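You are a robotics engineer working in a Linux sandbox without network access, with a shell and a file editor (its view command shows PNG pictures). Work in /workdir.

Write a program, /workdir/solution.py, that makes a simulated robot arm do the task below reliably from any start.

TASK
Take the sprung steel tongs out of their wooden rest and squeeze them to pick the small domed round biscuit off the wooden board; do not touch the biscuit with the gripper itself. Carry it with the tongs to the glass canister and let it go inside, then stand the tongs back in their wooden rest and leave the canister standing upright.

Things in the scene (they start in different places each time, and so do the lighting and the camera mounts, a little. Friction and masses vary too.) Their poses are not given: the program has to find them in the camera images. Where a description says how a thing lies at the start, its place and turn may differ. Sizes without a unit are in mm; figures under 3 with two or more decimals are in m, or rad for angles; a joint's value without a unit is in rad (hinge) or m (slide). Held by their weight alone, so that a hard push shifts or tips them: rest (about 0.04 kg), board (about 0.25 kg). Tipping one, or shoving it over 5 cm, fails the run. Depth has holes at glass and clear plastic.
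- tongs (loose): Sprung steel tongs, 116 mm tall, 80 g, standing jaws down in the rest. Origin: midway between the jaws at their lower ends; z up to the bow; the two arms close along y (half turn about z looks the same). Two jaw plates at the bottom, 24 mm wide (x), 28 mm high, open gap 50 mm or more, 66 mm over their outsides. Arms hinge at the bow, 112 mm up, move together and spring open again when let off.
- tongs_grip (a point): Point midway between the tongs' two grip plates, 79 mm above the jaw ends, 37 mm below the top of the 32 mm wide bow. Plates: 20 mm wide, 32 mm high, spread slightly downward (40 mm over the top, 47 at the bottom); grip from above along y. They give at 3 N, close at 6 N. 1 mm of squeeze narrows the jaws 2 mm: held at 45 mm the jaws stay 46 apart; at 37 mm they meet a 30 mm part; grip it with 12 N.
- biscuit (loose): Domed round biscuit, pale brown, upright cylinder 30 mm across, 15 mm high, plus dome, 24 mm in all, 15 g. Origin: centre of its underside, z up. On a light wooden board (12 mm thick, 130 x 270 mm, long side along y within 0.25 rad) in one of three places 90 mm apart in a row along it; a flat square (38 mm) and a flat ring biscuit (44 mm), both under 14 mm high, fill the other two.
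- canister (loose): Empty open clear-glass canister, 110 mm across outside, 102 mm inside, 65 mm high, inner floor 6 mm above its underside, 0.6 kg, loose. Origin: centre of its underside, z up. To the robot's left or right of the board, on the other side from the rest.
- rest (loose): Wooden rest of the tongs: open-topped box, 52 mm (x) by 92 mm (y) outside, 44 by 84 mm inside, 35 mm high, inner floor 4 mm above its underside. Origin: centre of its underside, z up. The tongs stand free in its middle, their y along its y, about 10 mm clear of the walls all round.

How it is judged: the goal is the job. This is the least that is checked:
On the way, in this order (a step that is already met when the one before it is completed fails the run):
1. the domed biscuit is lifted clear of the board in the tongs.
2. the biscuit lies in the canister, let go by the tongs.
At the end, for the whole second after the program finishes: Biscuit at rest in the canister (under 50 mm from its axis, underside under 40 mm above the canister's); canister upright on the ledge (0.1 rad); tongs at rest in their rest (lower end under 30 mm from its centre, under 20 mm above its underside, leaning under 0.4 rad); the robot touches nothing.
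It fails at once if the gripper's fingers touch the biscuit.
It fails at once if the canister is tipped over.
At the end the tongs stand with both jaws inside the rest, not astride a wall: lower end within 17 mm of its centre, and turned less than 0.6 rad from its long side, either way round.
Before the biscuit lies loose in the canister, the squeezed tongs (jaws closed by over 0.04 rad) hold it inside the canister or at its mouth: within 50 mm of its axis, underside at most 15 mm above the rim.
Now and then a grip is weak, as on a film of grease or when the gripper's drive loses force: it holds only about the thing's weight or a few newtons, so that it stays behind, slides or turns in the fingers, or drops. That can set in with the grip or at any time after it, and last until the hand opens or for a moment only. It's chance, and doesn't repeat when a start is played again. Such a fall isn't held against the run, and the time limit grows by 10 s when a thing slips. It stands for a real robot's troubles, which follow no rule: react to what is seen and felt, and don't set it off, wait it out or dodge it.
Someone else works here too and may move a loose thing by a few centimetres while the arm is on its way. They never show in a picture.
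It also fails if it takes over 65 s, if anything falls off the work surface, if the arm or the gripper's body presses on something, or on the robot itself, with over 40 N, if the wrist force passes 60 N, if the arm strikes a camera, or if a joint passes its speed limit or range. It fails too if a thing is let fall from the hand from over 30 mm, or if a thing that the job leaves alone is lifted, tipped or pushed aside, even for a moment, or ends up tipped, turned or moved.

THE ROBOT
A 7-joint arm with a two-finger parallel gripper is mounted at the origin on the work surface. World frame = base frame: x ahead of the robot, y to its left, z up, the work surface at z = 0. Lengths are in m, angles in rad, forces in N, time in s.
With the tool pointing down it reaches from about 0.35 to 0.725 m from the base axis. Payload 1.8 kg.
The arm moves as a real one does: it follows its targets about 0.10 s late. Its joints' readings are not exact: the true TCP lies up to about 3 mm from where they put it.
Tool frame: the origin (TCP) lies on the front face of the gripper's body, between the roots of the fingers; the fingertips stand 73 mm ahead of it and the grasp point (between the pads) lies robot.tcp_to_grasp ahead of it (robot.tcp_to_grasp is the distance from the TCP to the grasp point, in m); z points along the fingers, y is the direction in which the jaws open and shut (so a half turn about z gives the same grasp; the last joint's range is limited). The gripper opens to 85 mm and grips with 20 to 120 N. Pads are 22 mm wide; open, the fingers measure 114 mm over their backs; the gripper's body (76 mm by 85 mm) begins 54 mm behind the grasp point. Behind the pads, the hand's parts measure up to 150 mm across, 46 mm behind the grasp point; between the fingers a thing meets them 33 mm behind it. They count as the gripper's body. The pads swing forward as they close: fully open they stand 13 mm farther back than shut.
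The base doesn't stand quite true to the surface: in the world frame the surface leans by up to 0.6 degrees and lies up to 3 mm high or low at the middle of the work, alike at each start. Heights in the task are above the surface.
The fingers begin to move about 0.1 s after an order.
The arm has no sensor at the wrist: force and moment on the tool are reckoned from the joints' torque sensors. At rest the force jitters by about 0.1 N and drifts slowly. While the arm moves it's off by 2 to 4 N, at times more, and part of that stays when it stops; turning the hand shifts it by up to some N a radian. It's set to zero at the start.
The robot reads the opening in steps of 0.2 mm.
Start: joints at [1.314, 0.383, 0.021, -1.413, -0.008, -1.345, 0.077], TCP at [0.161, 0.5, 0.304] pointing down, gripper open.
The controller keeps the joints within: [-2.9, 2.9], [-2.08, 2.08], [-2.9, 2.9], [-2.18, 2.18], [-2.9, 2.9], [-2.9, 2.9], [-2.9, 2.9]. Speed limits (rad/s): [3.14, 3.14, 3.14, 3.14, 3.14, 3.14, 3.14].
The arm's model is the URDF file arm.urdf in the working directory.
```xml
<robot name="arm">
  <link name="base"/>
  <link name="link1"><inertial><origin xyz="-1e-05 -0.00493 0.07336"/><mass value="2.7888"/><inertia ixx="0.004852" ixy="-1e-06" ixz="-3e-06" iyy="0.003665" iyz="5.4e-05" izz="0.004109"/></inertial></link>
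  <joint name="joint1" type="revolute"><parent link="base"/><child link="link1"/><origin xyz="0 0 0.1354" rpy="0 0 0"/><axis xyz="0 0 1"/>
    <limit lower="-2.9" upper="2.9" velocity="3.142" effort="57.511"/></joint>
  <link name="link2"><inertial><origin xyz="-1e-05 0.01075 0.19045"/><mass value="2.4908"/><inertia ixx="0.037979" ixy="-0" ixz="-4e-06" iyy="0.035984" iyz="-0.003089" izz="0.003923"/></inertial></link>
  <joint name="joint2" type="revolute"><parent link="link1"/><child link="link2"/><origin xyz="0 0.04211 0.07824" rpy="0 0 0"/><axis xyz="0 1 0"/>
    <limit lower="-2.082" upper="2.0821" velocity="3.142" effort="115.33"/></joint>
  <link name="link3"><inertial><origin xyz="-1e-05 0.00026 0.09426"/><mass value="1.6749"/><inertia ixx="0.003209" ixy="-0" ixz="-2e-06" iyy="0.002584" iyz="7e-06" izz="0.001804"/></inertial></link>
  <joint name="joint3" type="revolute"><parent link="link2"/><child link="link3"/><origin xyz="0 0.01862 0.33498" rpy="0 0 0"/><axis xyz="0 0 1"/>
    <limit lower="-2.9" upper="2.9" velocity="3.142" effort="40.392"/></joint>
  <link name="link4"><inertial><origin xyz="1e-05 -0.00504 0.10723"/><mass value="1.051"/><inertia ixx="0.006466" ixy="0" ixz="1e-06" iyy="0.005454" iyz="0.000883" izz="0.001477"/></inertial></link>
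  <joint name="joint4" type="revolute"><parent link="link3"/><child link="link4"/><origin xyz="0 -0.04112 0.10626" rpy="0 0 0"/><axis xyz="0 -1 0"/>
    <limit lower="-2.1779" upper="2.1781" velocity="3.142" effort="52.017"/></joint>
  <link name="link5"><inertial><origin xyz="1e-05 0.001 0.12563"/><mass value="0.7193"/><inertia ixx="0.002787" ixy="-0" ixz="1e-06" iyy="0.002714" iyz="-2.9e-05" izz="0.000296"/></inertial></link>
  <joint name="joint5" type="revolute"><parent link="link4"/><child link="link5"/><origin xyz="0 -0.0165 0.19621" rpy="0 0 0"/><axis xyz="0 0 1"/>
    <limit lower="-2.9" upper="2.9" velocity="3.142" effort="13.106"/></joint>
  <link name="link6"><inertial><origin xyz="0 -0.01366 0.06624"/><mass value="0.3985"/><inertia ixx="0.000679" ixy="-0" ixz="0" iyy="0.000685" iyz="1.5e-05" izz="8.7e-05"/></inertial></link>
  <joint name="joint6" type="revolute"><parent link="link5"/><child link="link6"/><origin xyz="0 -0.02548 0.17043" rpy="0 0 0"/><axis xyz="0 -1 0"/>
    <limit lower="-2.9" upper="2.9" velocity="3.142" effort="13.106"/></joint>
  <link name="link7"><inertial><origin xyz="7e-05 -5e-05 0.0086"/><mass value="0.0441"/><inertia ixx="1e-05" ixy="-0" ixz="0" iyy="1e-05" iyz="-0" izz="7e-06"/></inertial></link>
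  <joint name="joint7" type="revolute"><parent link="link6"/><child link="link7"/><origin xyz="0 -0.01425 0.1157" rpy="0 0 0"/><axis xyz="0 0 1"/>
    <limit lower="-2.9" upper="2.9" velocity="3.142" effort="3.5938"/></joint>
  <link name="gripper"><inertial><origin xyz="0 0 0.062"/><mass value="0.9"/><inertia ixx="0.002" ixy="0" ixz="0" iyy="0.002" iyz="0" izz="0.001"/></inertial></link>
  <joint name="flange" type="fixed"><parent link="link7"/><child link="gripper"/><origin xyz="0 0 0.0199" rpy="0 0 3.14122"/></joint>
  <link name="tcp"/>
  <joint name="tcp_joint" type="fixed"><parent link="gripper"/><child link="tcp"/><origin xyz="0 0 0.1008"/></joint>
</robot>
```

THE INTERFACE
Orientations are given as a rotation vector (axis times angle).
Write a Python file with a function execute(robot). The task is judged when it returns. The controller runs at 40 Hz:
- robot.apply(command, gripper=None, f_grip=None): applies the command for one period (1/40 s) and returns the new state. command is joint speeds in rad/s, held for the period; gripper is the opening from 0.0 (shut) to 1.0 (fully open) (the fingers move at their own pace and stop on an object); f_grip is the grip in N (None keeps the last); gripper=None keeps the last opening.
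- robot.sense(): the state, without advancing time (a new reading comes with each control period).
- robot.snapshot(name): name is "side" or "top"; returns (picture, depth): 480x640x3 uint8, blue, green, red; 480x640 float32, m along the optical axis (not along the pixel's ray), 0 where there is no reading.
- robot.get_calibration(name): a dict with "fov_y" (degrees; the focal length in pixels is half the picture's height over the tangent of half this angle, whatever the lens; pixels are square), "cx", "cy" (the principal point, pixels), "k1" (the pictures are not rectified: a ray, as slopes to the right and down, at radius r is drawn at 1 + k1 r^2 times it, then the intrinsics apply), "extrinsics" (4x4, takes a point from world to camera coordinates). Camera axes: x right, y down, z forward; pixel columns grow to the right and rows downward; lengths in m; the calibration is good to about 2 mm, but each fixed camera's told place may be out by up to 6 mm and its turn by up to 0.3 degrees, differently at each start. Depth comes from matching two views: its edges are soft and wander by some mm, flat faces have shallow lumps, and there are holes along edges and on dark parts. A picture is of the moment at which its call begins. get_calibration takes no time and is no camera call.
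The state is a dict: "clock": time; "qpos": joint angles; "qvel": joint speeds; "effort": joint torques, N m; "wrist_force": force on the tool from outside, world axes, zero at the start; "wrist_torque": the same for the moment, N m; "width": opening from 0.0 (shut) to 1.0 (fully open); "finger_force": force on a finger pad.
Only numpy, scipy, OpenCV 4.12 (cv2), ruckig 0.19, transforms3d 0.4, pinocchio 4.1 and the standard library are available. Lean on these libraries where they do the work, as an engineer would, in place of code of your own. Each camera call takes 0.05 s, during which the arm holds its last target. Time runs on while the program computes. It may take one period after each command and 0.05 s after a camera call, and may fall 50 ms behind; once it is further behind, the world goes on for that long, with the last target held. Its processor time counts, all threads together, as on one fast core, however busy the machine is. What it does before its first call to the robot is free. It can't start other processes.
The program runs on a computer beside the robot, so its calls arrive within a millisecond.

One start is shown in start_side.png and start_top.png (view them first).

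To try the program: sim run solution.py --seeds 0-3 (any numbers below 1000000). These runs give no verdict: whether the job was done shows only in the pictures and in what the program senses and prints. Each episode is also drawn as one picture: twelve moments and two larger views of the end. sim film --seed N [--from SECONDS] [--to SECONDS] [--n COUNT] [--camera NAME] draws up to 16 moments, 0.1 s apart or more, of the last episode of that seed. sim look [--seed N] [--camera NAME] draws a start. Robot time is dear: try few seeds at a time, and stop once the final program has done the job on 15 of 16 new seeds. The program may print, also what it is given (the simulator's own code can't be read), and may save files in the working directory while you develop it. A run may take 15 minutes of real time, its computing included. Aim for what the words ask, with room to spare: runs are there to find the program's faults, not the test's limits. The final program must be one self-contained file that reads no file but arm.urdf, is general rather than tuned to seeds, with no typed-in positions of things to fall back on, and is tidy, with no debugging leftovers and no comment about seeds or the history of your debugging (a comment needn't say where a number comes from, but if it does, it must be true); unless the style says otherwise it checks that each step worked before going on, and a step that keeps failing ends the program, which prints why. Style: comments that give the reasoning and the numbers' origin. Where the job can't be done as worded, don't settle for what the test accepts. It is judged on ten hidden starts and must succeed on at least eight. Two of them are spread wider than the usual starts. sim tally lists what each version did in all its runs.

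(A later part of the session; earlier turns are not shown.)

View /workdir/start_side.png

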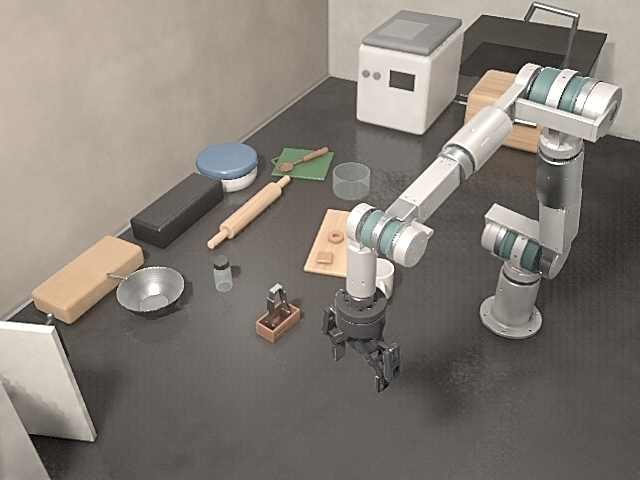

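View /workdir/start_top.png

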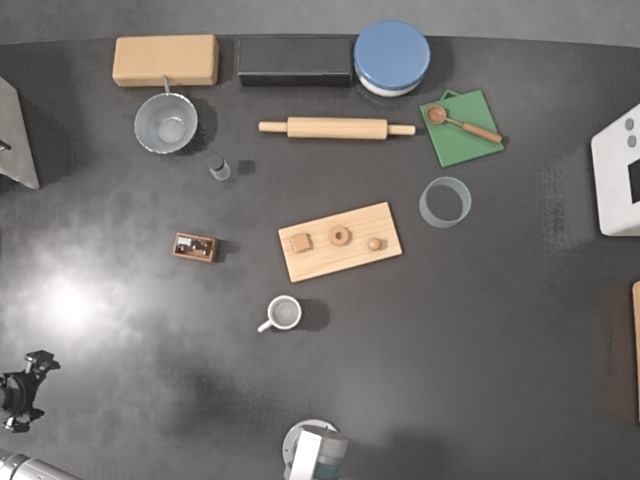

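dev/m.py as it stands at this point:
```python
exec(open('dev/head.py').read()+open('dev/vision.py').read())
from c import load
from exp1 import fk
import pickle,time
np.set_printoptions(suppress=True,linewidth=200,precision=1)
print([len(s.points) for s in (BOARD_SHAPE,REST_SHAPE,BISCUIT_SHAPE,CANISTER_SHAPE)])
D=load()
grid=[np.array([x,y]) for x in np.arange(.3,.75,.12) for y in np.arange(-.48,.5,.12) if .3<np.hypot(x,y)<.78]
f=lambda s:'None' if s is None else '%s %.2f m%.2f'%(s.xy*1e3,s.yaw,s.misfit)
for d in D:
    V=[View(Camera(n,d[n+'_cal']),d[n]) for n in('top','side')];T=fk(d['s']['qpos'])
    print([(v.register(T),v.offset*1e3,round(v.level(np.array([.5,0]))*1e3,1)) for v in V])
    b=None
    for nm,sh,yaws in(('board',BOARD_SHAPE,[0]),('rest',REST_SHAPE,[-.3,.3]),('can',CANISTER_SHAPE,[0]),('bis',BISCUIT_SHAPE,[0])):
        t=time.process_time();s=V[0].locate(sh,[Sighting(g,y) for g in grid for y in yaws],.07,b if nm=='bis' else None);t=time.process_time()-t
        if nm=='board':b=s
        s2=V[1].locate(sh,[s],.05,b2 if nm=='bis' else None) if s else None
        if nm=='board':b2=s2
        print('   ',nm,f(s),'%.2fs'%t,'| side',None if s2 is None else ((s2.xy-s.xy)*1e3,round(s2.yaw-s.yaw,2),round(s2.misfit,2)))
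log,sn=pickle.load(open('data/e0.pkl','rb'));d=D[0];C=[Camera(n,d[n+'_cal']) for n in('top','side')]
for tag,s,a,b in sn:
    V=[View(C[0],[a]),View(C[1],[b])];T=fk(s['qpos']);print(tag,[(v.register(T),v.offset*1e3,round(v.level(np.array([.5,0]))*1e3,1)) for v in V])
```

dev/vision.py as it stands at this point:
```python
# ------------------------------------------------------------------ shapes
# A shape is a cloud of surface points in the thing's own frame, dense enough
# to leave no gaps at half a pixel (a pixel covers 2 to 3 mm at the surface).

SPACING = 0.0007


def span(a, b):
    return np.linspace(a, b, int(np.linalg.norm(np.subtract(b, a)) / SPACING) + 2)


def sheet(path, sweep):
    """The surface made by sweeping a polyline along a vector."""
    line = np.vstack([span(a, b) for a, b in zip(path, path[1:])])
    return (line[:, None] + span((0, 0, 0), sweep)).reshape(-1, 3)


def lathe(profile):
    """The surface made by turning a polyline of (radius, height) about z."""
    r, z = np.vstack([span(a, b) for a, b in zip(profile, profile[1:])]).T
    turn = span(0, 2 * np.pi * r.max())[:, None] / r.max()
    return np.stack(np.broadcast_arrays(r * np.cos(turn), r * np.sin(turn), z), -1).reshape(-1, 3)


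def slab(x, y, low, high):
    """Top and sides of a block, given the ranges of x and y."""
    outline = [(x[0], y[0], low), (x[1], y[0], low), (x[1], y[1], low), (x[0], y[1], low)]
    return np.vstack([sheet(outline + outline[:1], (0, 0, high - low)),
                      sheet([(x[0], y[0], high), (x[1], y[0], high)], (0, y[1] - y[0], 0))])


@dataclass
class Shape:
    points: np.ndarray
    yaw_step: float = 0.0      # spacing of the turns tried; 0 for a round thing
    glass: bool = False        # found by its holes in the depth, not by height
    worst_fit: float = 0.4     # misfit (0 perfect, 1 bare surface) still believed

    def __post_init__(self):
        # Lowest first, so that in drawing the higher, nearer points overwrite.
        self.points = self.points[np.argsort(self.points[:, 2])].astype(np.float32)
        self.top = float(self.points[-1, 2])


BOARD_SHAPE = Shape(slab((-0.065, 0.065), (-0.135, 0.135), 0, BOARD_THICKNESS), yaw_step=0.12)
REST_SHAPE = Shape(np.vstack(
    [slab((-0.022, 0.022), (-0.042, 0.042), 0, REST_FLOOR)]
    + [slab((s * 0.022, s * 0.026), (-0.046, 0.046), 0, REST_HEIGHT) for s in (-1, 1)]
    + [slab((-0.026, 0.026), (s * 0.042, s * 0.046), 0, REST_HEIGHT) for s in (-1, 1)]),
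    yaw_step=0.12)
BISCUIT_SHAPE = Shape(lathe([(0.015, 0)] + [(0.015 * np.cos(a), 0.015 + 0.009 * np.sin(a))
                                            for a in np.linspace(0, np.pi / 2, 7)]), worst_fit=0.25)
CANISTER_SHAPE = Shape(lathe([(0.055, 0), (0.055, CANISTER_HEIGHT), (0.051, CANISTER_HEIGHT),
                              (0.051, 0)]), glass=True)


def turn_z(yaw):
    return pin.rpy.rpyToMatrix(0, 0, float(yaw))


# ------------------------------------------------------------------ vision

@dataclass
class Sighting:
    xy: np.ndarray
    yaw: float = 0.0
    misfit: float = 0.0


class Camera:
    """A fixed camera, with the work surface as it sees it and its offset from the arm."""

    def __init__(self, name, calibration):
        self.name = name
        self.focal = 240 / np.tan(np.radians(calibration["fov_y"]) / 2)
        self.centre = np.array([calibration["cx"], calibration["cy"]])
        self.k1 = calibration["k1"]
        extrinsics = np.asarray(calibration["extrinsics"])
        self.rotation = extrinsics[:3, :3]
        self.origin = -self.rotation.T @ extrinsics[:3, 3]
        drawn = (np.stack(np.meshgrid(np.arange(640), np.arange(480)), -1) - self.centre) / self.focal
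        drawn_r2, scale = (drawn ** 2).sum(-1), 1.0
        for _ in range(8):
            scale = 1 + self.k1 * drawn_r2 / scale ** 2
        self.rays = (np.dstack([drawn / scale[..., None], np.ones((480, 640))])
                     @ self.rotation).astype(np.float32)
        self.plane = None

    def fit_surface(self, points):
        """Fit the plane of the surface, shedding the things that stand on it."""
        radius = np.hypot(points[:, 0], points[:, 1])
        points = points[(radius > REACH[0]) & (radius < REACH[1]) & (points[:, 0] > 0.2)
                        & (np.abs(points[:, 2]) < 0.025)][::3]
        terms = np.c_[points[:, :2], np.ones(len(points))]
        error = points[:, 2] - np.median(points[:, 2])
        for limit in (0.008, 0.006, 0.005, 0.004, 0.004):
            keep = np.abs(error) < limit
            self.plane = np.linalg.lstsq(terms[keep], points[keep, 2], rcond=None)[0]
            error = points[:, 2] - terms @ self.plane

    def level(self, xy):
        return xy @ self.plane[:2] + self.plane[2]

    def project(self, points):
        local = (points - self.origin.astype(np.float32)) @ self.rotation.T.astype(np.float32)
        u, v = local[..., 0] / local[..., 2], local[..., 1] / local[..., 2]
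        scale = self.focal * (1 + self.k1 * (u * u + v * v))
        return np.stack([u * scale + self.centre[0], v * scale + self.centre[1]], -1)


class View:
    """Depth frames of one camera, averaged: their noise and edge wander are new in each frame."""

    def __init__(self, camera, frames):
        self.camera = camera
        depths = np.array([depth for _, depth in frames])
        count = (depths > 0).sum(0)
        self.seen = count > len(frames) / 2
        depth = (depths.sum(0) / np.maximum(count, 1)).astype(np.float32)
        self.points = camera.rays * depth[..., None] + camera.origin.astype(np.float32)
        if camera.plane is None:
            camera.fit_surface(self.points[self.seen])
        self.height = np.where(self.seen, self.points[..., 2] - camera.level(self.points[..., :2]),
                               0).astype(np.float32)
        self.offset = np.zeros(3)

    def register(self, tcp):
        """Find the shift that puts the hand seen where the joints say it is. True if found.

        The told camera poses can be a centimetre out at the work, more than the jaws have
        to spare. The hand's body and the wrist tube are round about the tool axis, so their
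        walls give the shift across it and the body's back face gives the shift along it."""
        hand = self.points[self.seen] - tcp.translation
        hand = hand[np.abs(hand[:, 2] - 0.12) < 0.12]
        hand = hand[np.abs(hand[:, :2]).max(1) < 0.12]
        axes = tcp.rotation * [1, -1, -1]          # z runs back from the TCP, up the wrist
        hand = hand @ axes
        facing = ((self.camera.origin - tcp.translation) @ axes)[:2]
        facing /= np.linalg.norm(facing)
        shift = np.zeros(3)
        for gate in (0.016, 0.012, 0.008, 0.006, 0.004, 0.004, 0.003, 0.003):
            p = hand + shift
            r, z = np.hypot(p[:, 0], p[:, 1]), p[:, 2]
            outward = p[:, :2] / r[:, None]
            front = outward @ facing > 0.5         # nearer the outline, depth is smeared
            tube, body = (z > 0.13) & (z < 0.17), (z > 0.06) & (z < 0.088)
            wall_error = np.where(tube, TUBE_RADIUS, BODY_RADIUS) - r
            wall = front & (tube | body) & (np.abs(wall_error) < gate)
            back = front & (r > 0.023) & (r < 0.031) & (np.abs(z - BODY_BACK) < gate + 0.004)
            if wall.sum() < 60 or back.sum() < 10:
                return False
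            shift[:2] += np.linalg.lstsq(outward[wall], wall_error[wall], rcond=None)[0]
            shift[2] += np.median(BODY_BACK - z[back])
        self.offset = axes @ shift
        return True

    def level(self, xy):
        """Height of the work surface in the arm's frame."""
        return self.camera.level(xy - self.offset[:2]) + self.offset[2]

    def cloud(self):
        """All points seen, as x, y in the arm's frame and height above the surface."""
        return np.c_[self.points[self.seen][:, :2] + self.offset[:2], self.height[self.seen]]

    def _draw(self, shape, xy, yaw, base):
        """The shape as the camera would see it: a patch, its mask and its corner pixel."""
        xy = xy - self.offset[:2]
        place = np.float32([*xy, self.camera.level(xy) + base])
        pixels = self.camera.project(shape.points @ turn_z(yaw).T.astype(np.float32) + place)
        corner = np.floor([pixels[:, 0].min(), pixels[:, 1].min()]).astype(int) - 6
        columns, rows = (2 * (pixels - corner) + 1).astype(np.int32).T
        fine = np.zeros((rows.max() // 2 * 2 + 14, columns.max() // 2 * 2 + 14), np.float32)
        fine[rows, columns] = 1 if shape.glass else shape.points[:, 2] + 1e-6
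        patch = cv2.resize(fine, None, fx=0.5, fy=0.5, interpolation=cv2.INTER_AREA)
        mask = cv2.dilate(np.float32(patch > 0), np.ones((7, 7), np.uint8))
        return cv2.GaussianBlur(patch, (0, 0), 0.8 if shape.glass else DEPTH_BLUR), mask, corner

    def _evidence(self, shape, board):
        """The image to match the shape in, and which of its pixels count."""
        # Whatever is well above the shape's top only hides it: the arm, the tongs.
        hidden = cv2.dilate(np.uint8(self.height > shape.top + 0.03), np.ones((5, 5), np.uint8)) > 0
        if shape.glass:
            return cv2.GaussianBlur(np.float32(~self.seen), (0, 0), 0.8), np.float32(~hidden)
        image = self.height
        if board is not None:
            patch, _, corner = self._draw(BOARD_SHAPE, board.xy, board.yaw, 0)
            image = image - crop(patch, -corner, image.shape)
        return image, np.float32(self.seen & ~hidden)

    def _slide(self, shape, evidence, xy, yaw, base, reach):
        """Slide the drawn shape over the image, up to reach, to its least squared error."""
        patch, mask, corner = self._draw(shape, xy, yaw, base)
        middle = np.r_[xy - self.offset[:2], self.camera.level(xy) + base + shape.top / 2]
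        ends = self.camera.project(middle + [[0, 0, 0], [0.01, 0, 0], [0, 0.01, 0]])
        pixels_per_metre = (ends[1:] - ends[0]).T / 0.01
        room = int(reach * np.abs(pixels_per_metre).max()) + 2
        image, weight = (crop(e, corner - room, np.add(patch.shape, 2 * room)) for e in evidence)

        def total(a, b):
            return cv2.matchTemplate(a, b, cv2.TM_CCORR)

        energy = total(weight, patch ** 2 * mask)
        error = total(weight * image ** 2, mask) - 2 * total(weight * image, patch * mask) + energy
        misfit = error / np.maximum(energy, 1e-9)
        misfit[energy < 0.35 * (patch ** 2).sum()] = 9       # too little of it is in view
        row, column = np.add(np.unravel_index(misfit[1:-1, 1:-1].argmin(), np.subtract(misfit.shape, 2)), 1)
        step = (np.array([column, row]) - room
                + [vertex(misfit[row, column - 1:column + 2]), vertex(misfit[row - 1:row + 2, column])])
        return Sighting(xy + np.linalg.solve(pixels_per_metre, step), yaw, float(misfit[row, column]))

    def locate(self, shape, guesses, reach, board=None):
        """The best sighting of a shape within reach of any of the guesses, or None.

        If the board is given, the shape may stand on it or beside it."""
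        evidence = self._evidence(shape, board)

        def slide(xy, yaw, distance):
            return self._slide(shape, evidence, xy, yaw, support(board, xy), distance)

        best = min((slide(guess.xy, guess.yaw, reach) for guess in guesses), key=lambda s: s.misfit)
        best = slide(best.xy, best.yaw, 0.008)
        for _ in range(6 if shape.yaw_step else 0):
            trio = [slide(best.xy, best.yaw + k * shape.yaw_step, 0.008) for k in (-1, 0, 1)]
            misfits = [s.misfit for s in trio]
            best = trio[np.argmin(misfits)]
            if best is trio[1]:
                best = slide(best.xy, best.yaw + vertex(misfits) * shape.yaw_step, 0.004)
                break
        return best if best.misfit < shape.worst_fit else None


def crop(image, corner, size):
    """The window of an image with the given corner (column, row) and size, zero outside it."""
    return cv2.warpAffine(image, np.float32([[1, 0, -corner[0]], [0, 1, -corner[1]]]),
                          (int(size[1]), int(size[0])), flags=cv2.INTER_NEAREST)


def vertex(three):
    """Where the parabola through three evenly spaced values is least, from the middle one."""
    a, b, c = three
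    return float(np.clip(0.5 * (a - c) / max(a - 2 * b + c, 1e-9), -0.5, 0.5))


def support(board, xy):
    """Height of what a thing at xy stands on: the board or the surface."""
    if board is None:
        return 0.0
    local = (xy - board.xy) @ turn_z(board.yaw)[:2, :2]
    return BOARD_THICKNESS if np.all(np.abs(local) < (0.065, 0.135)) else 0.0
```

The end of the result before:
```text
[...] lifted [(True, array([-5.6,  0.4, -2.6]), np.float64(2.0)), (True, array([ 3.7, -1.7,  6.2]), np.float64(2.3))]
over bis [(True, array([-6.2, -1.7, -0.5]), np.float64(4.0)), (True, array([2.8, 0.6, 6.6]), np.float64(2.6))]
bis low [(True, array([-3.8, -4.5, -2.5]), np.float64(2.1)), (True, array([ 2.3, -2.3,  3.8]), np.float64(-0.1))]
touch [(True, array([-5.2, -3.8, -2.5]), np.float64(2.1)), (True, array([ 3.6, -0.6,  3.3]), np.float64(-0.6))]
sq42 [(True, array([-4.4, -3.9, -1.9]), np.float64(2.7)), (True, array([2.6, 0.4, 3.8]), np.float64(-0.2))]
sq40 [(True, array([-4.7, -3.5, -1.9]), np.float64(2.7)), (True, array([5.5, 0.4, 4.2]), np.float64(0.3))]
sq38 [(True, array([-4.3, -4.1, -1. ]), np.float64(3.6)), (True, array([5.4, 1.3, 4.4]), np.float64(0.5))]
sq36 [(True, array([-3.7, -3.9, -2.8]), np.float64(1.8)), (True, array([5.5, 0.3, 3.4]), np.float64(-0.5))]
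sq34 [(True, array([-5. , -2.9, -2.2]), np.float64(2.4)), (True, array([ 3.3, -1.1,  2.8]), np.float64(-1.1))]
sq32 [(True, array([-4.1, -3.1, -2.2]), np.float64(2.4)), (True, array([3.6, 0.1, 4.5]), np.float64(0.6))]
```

```bash
cd /workdir; python - <<'E'
s=open('dev/vision.py').read()
s=s.replace('''    yaw_step: float = 0.0      # spacing of the turns tried; 0 for a round thing
    glass: bool = False        # found by its holes in the depth, not by height
''','''    cues: tuple                # what gives it away: "height", "wood" (colour), "holes" (glass)
    yaw_step: float = 0.0      # spacing of the turns tried; 0 for a round thing
''')
s=s.replace("BOARD_THICKNESS), yaw_step=0.12)","BOARD_THICKNESS),\n                    (\"height\", \"wood\"), yaw_step=0.12)")
s=s.replace("    yaw_step=0.12)\nBISC","    (\"height\", \"wood\"), yaw_step=0.12)\nBISC")
s=s.replace("7)]), worst_fit=0.25)","7)]),\n                      (\"height\",), worst_fit=0.25)")
s=s.replace("glass=True)",'("holes",))')
s=s.replace('''        self.offset = np.zeros(3)

''','''        self.offset = np.zeros(3)
        # Wood is redder than the surface around it. A ratio of colours does not depend on
        # how bright the light is, and taking off the surface's own removes the light's tint.
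        picture = frames[-1][0].astype(np.float32) + 6
        warmth = np.log(picture[..., 2] / picture[..., 0])
        warmth -= np.median(warmth[self.seen & (np.abs(self.height) < 0.004)])
        self.wood = np.clip((warmth - 0.15) / 0.15, 0, 1)

''',1)
a=s.index('    def _draw');b=s.index('    def locate')
s=s[:a]+'''    def _draw(self, shape, xy, yaw, base):
        """The shape as the camera would see it: heights, silhouette, and their corner pixel."""
        xy = xy - self.offset[:2]
        place = np.float32([*xy, self.camera.level(xy) + base])
        pixels = self.camera.project(shape.points @ turn_z(yaw).T.astype(np.float32) + place)
        corner = np.floor([pixels[:, 0].min(), pixels[:, 1].min()]).astype(int) - 6
        columns, rows = (2 * (pixels - corner) + 1).astype(np.int32).T
        fine = np.zeros((rows.max() // 2 * 2 + 14, columns.max() // 2 * 2 + 14), np.float32)
        fine[rows, columns] = shape.points[:, 2] + 1e-6
        heights, silhouette = (cv2.resize(a, None, fx=0.5, fy=0.5, interpolation=cv2.INTER_AREA)
                               for a in (fine, np.float32(fine > 0)))
        return cv2.GaussianBlur(heights, (0, 0), DEPTH_BLUR), silhouette, corner

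    def _evidence(self, shape, board):
        """For each of the shape's cues, the image to match it in and the pixels that count."""
        # Whatever is above the shape's top only hides it: the arm, the tongs.
        clear = cv2.dilate(np.uint8(self.height > shape.top + 0.02), np.ones((3, 3), np.uint8)) == 0
        height = self.height
        if board is not None:
            patch, _, corner = self._draw(BOARD_SHAPE, board.xy, board.yaw, 0)
            height = height - crop(patch, -corner, height.shape)
        solid = np.float32(self.seen & clear)
        cues = {"height": (height, solid), "wood": (self.wood, solid),
                "holes": (np.float32(~self.seen), np.float32(clear))}
        return {cue: cues[cue] for cue in shape.cues}

    def _slide(self, shape, evidence, xy, yaw, base, reach):
        """Slide the drawn shape over the image, up to reach, to its least squared error."""
        heights, silhouette, corner = self._draw(shape, xy, yaw, base)
        mask = cv2.dilate(np.float32(silhouette > 0), np.ones((7, 7), np.uint8))
        middle = np.r_[xy - self.offset[:2], self.camera.level(xy) + base + shape.top / 2]
        ends = self.camera.project(middle + [[0, 0, 0], [0.01, 0, 0], [0, 0.01, 0]])
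        pixels_per_metre = (ends[1:] - ends[0]).T / 0.01
        room = int(reach * np.abs(pixels_per_metre).max()) + 2

        def total(a, b):
            return cv2.matchTemplate(a, b, cv2.TM_CCORR)

        misfit = 0
        for cue, images in evidence.items():
            image, weight = (crop(a, corner - room, np.add(mask.shape, 2 * room)) for a in images)
            patch = mask * (heights if cue == "height" else cv2.GaussianBlur(silhouette, (0, 0), 0.7))
            energy = total(weight, patch ** 2)
            error = total(weight * image ** 2, mask) - 2 * total(weight * image, patch) + energy
            in_view = energy > 0.3 * (patch ** 2).sum()
            misfit = misfit + np.where(in_view, error / np.maximum(energy, 1e-9), 9) / len(evidence)
        column, row = np.add(cv2.minMaxLoc(misfit[1:-1, 1:-1])[2], 1)
        step = (np.array([column, row]) - room
                + [vertex(misfit[row, column - 1:column + 2]), vertex(misfit[row - 1:row + 2, column])])
        return Sighting(xy + np.linalg.solve(pixels_per_metre, step), yaw, float(misfit[row, column]))

'''+s[b:]
open('dev/vision.py','w').write(s)
E
python - <<'E'
s=open('/workdir/dev/m.py').read()
s=s[:s.index('log,sn')]
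s=s.replace("    b=None\n","    b=None\n    tiles=[]\n").replace("        print('   '","""        if nm in('rest','board'):
          for v,ss in ((V[0],s),(V[1],s2)):
            if ss is None: ss=s
            h,sil,c=v._draw(sh,ss.xy,ss.yaw,0);c2=c+np.array(sil.shape[::-1])//2-35
            if nm=='rest':
              S=cv2.resize(crop(sil,c2-c,(70,70)),None,fx=4,fy=4)
              for I in (d[v.camera.name][0][0],cv2.cvtColor(np.uint8(v.wood*255),8)):
                I=cv2.resize(crop(I,c2,(70,70)),None,fx=4,fy=4);cv2.drawContours(I,cv2.findContours(np.uint8(S>.5),0,1)[0],-1,(0,255,0));TL.append(I)
        print('   '""").replace("for d in D:","TL=[]\nfor d in D:").replace("    print([(v.reg","    ([(v.reg")
s+="cv2.imwrite('pics/a.png',np.vstack([np.hstack(TL[i:i+8]) for i in range(0,48,8)]))"
open('/workdir/dev/m.py','w').write(s)
E
OMP_NUM_THREADS=1 python dev/m.py | grep -E "rest|board"
```

View /workdir/pics/a.png

```text
    board [573.4  57.8] 0.22 m0.09 0.41s | side (array([-5.6,  9.5]), 0.01, 0.19)
    rest [464.2 317. ] -0.37 m0.25 0.25s | side (array([-3.1,  3.5]), -0.04, 0.12)
    board [541.2  15.2] -0.38 m0.11 0.43s | side (array([ 2.3, -3.1]), -0.02, 0.14)
    rest [ 501.5 -203.1] 0.34 m0.17 0.20s | side (array([ 2. , -5.8]), -0.11, 0.35)
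    board [600.  -64.2] 0.36 m0.12 0.44s | side (array([-3.4,  2.3]), 0.0, 0.19)
    rest [ 592.9 -151.4] 0.27 m0.39 0.22s | side (array([-4.9, 42.3]), 0.17, 0.32)
    board [583.2  12.2] -0.32 m0.10 0.43s | side (array([5.8, 7.9]), 0.02, 0.19)
    rest [533.  250.7] -0.36 m0.23 0.24s | side (array([3.1, 4.8]), 0.02, 0.13)
    board [570.9  99.2] 0.15 m0.08 0.35s | side (array([3.5, 1.3]), 0.03, 0.17)
    rest [465.1 317. ] -0.31 m0.22 0.17s | side (array([-0. ,  4.6]), -0.05, 0.15)
    board [496.3 -46.4] 0.16 m0.09 0.38s | side (array([-0.3, -0.5]), -0.03, 0.23)
    rest [ 389.9 -218.8] -0.17 m0.20 0.23s | side None
    board [459.7 130.9] 0.24 m0.09 0.42s | side (array([ 3.8, -0.3]), 0.01, 0.17)
    rest [403.9 201.3] 0.15 m0.38 0.24s | side (array([-4.2,  8.9]), 0.01, 0.34)
    board [538.1  79.3] 0.30 m0.08 0.41s | side (array([-3.2,  3.2]), 0.01, 0.14)
    rest [ 530.4 -355.1] -0.26 m0.19 0.22s | side (array([-4.8,  3.5]), 0.1, 0.26)
    board [577.9  60.3] -0.24 m0.09 0.44s | side (array([-1.5,  5.9]), -0.02, 0.17)
    rest [581.2 369.3] 0.26 m0.17 0.23s | side (array([-3.4,  3.8]), -0.05, 0.24)
    board [587.1 102.4] 0.57 m0.08 0.50s | side (array([ 4.4, -1.1]), 0.0, 0.14)
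    rest [605.6 381.1] -0.26 m0.25 0.22s | side (array([3.8, 4.7]), -0.04, 0.14)
    board [537.2  89.6] -0.08 m0.09 0.38s | side (array([5., 8.]), 0.01, 0.17)
    rest [ 617.6 -195.8] 0.19 m0.23 0.26s | side (array([5.2, 4.1]), -0.12, 0.3)
    board [491.6  79.2] 0.11 m0.09 0.38s | side (array([-2.6,  2.9]), -0.0, 0.16)
    rest [438.4 383.2] -0.37 m0.21 0.24s | side (array([0.2, 0.6]), -0.01, 0.14)
```

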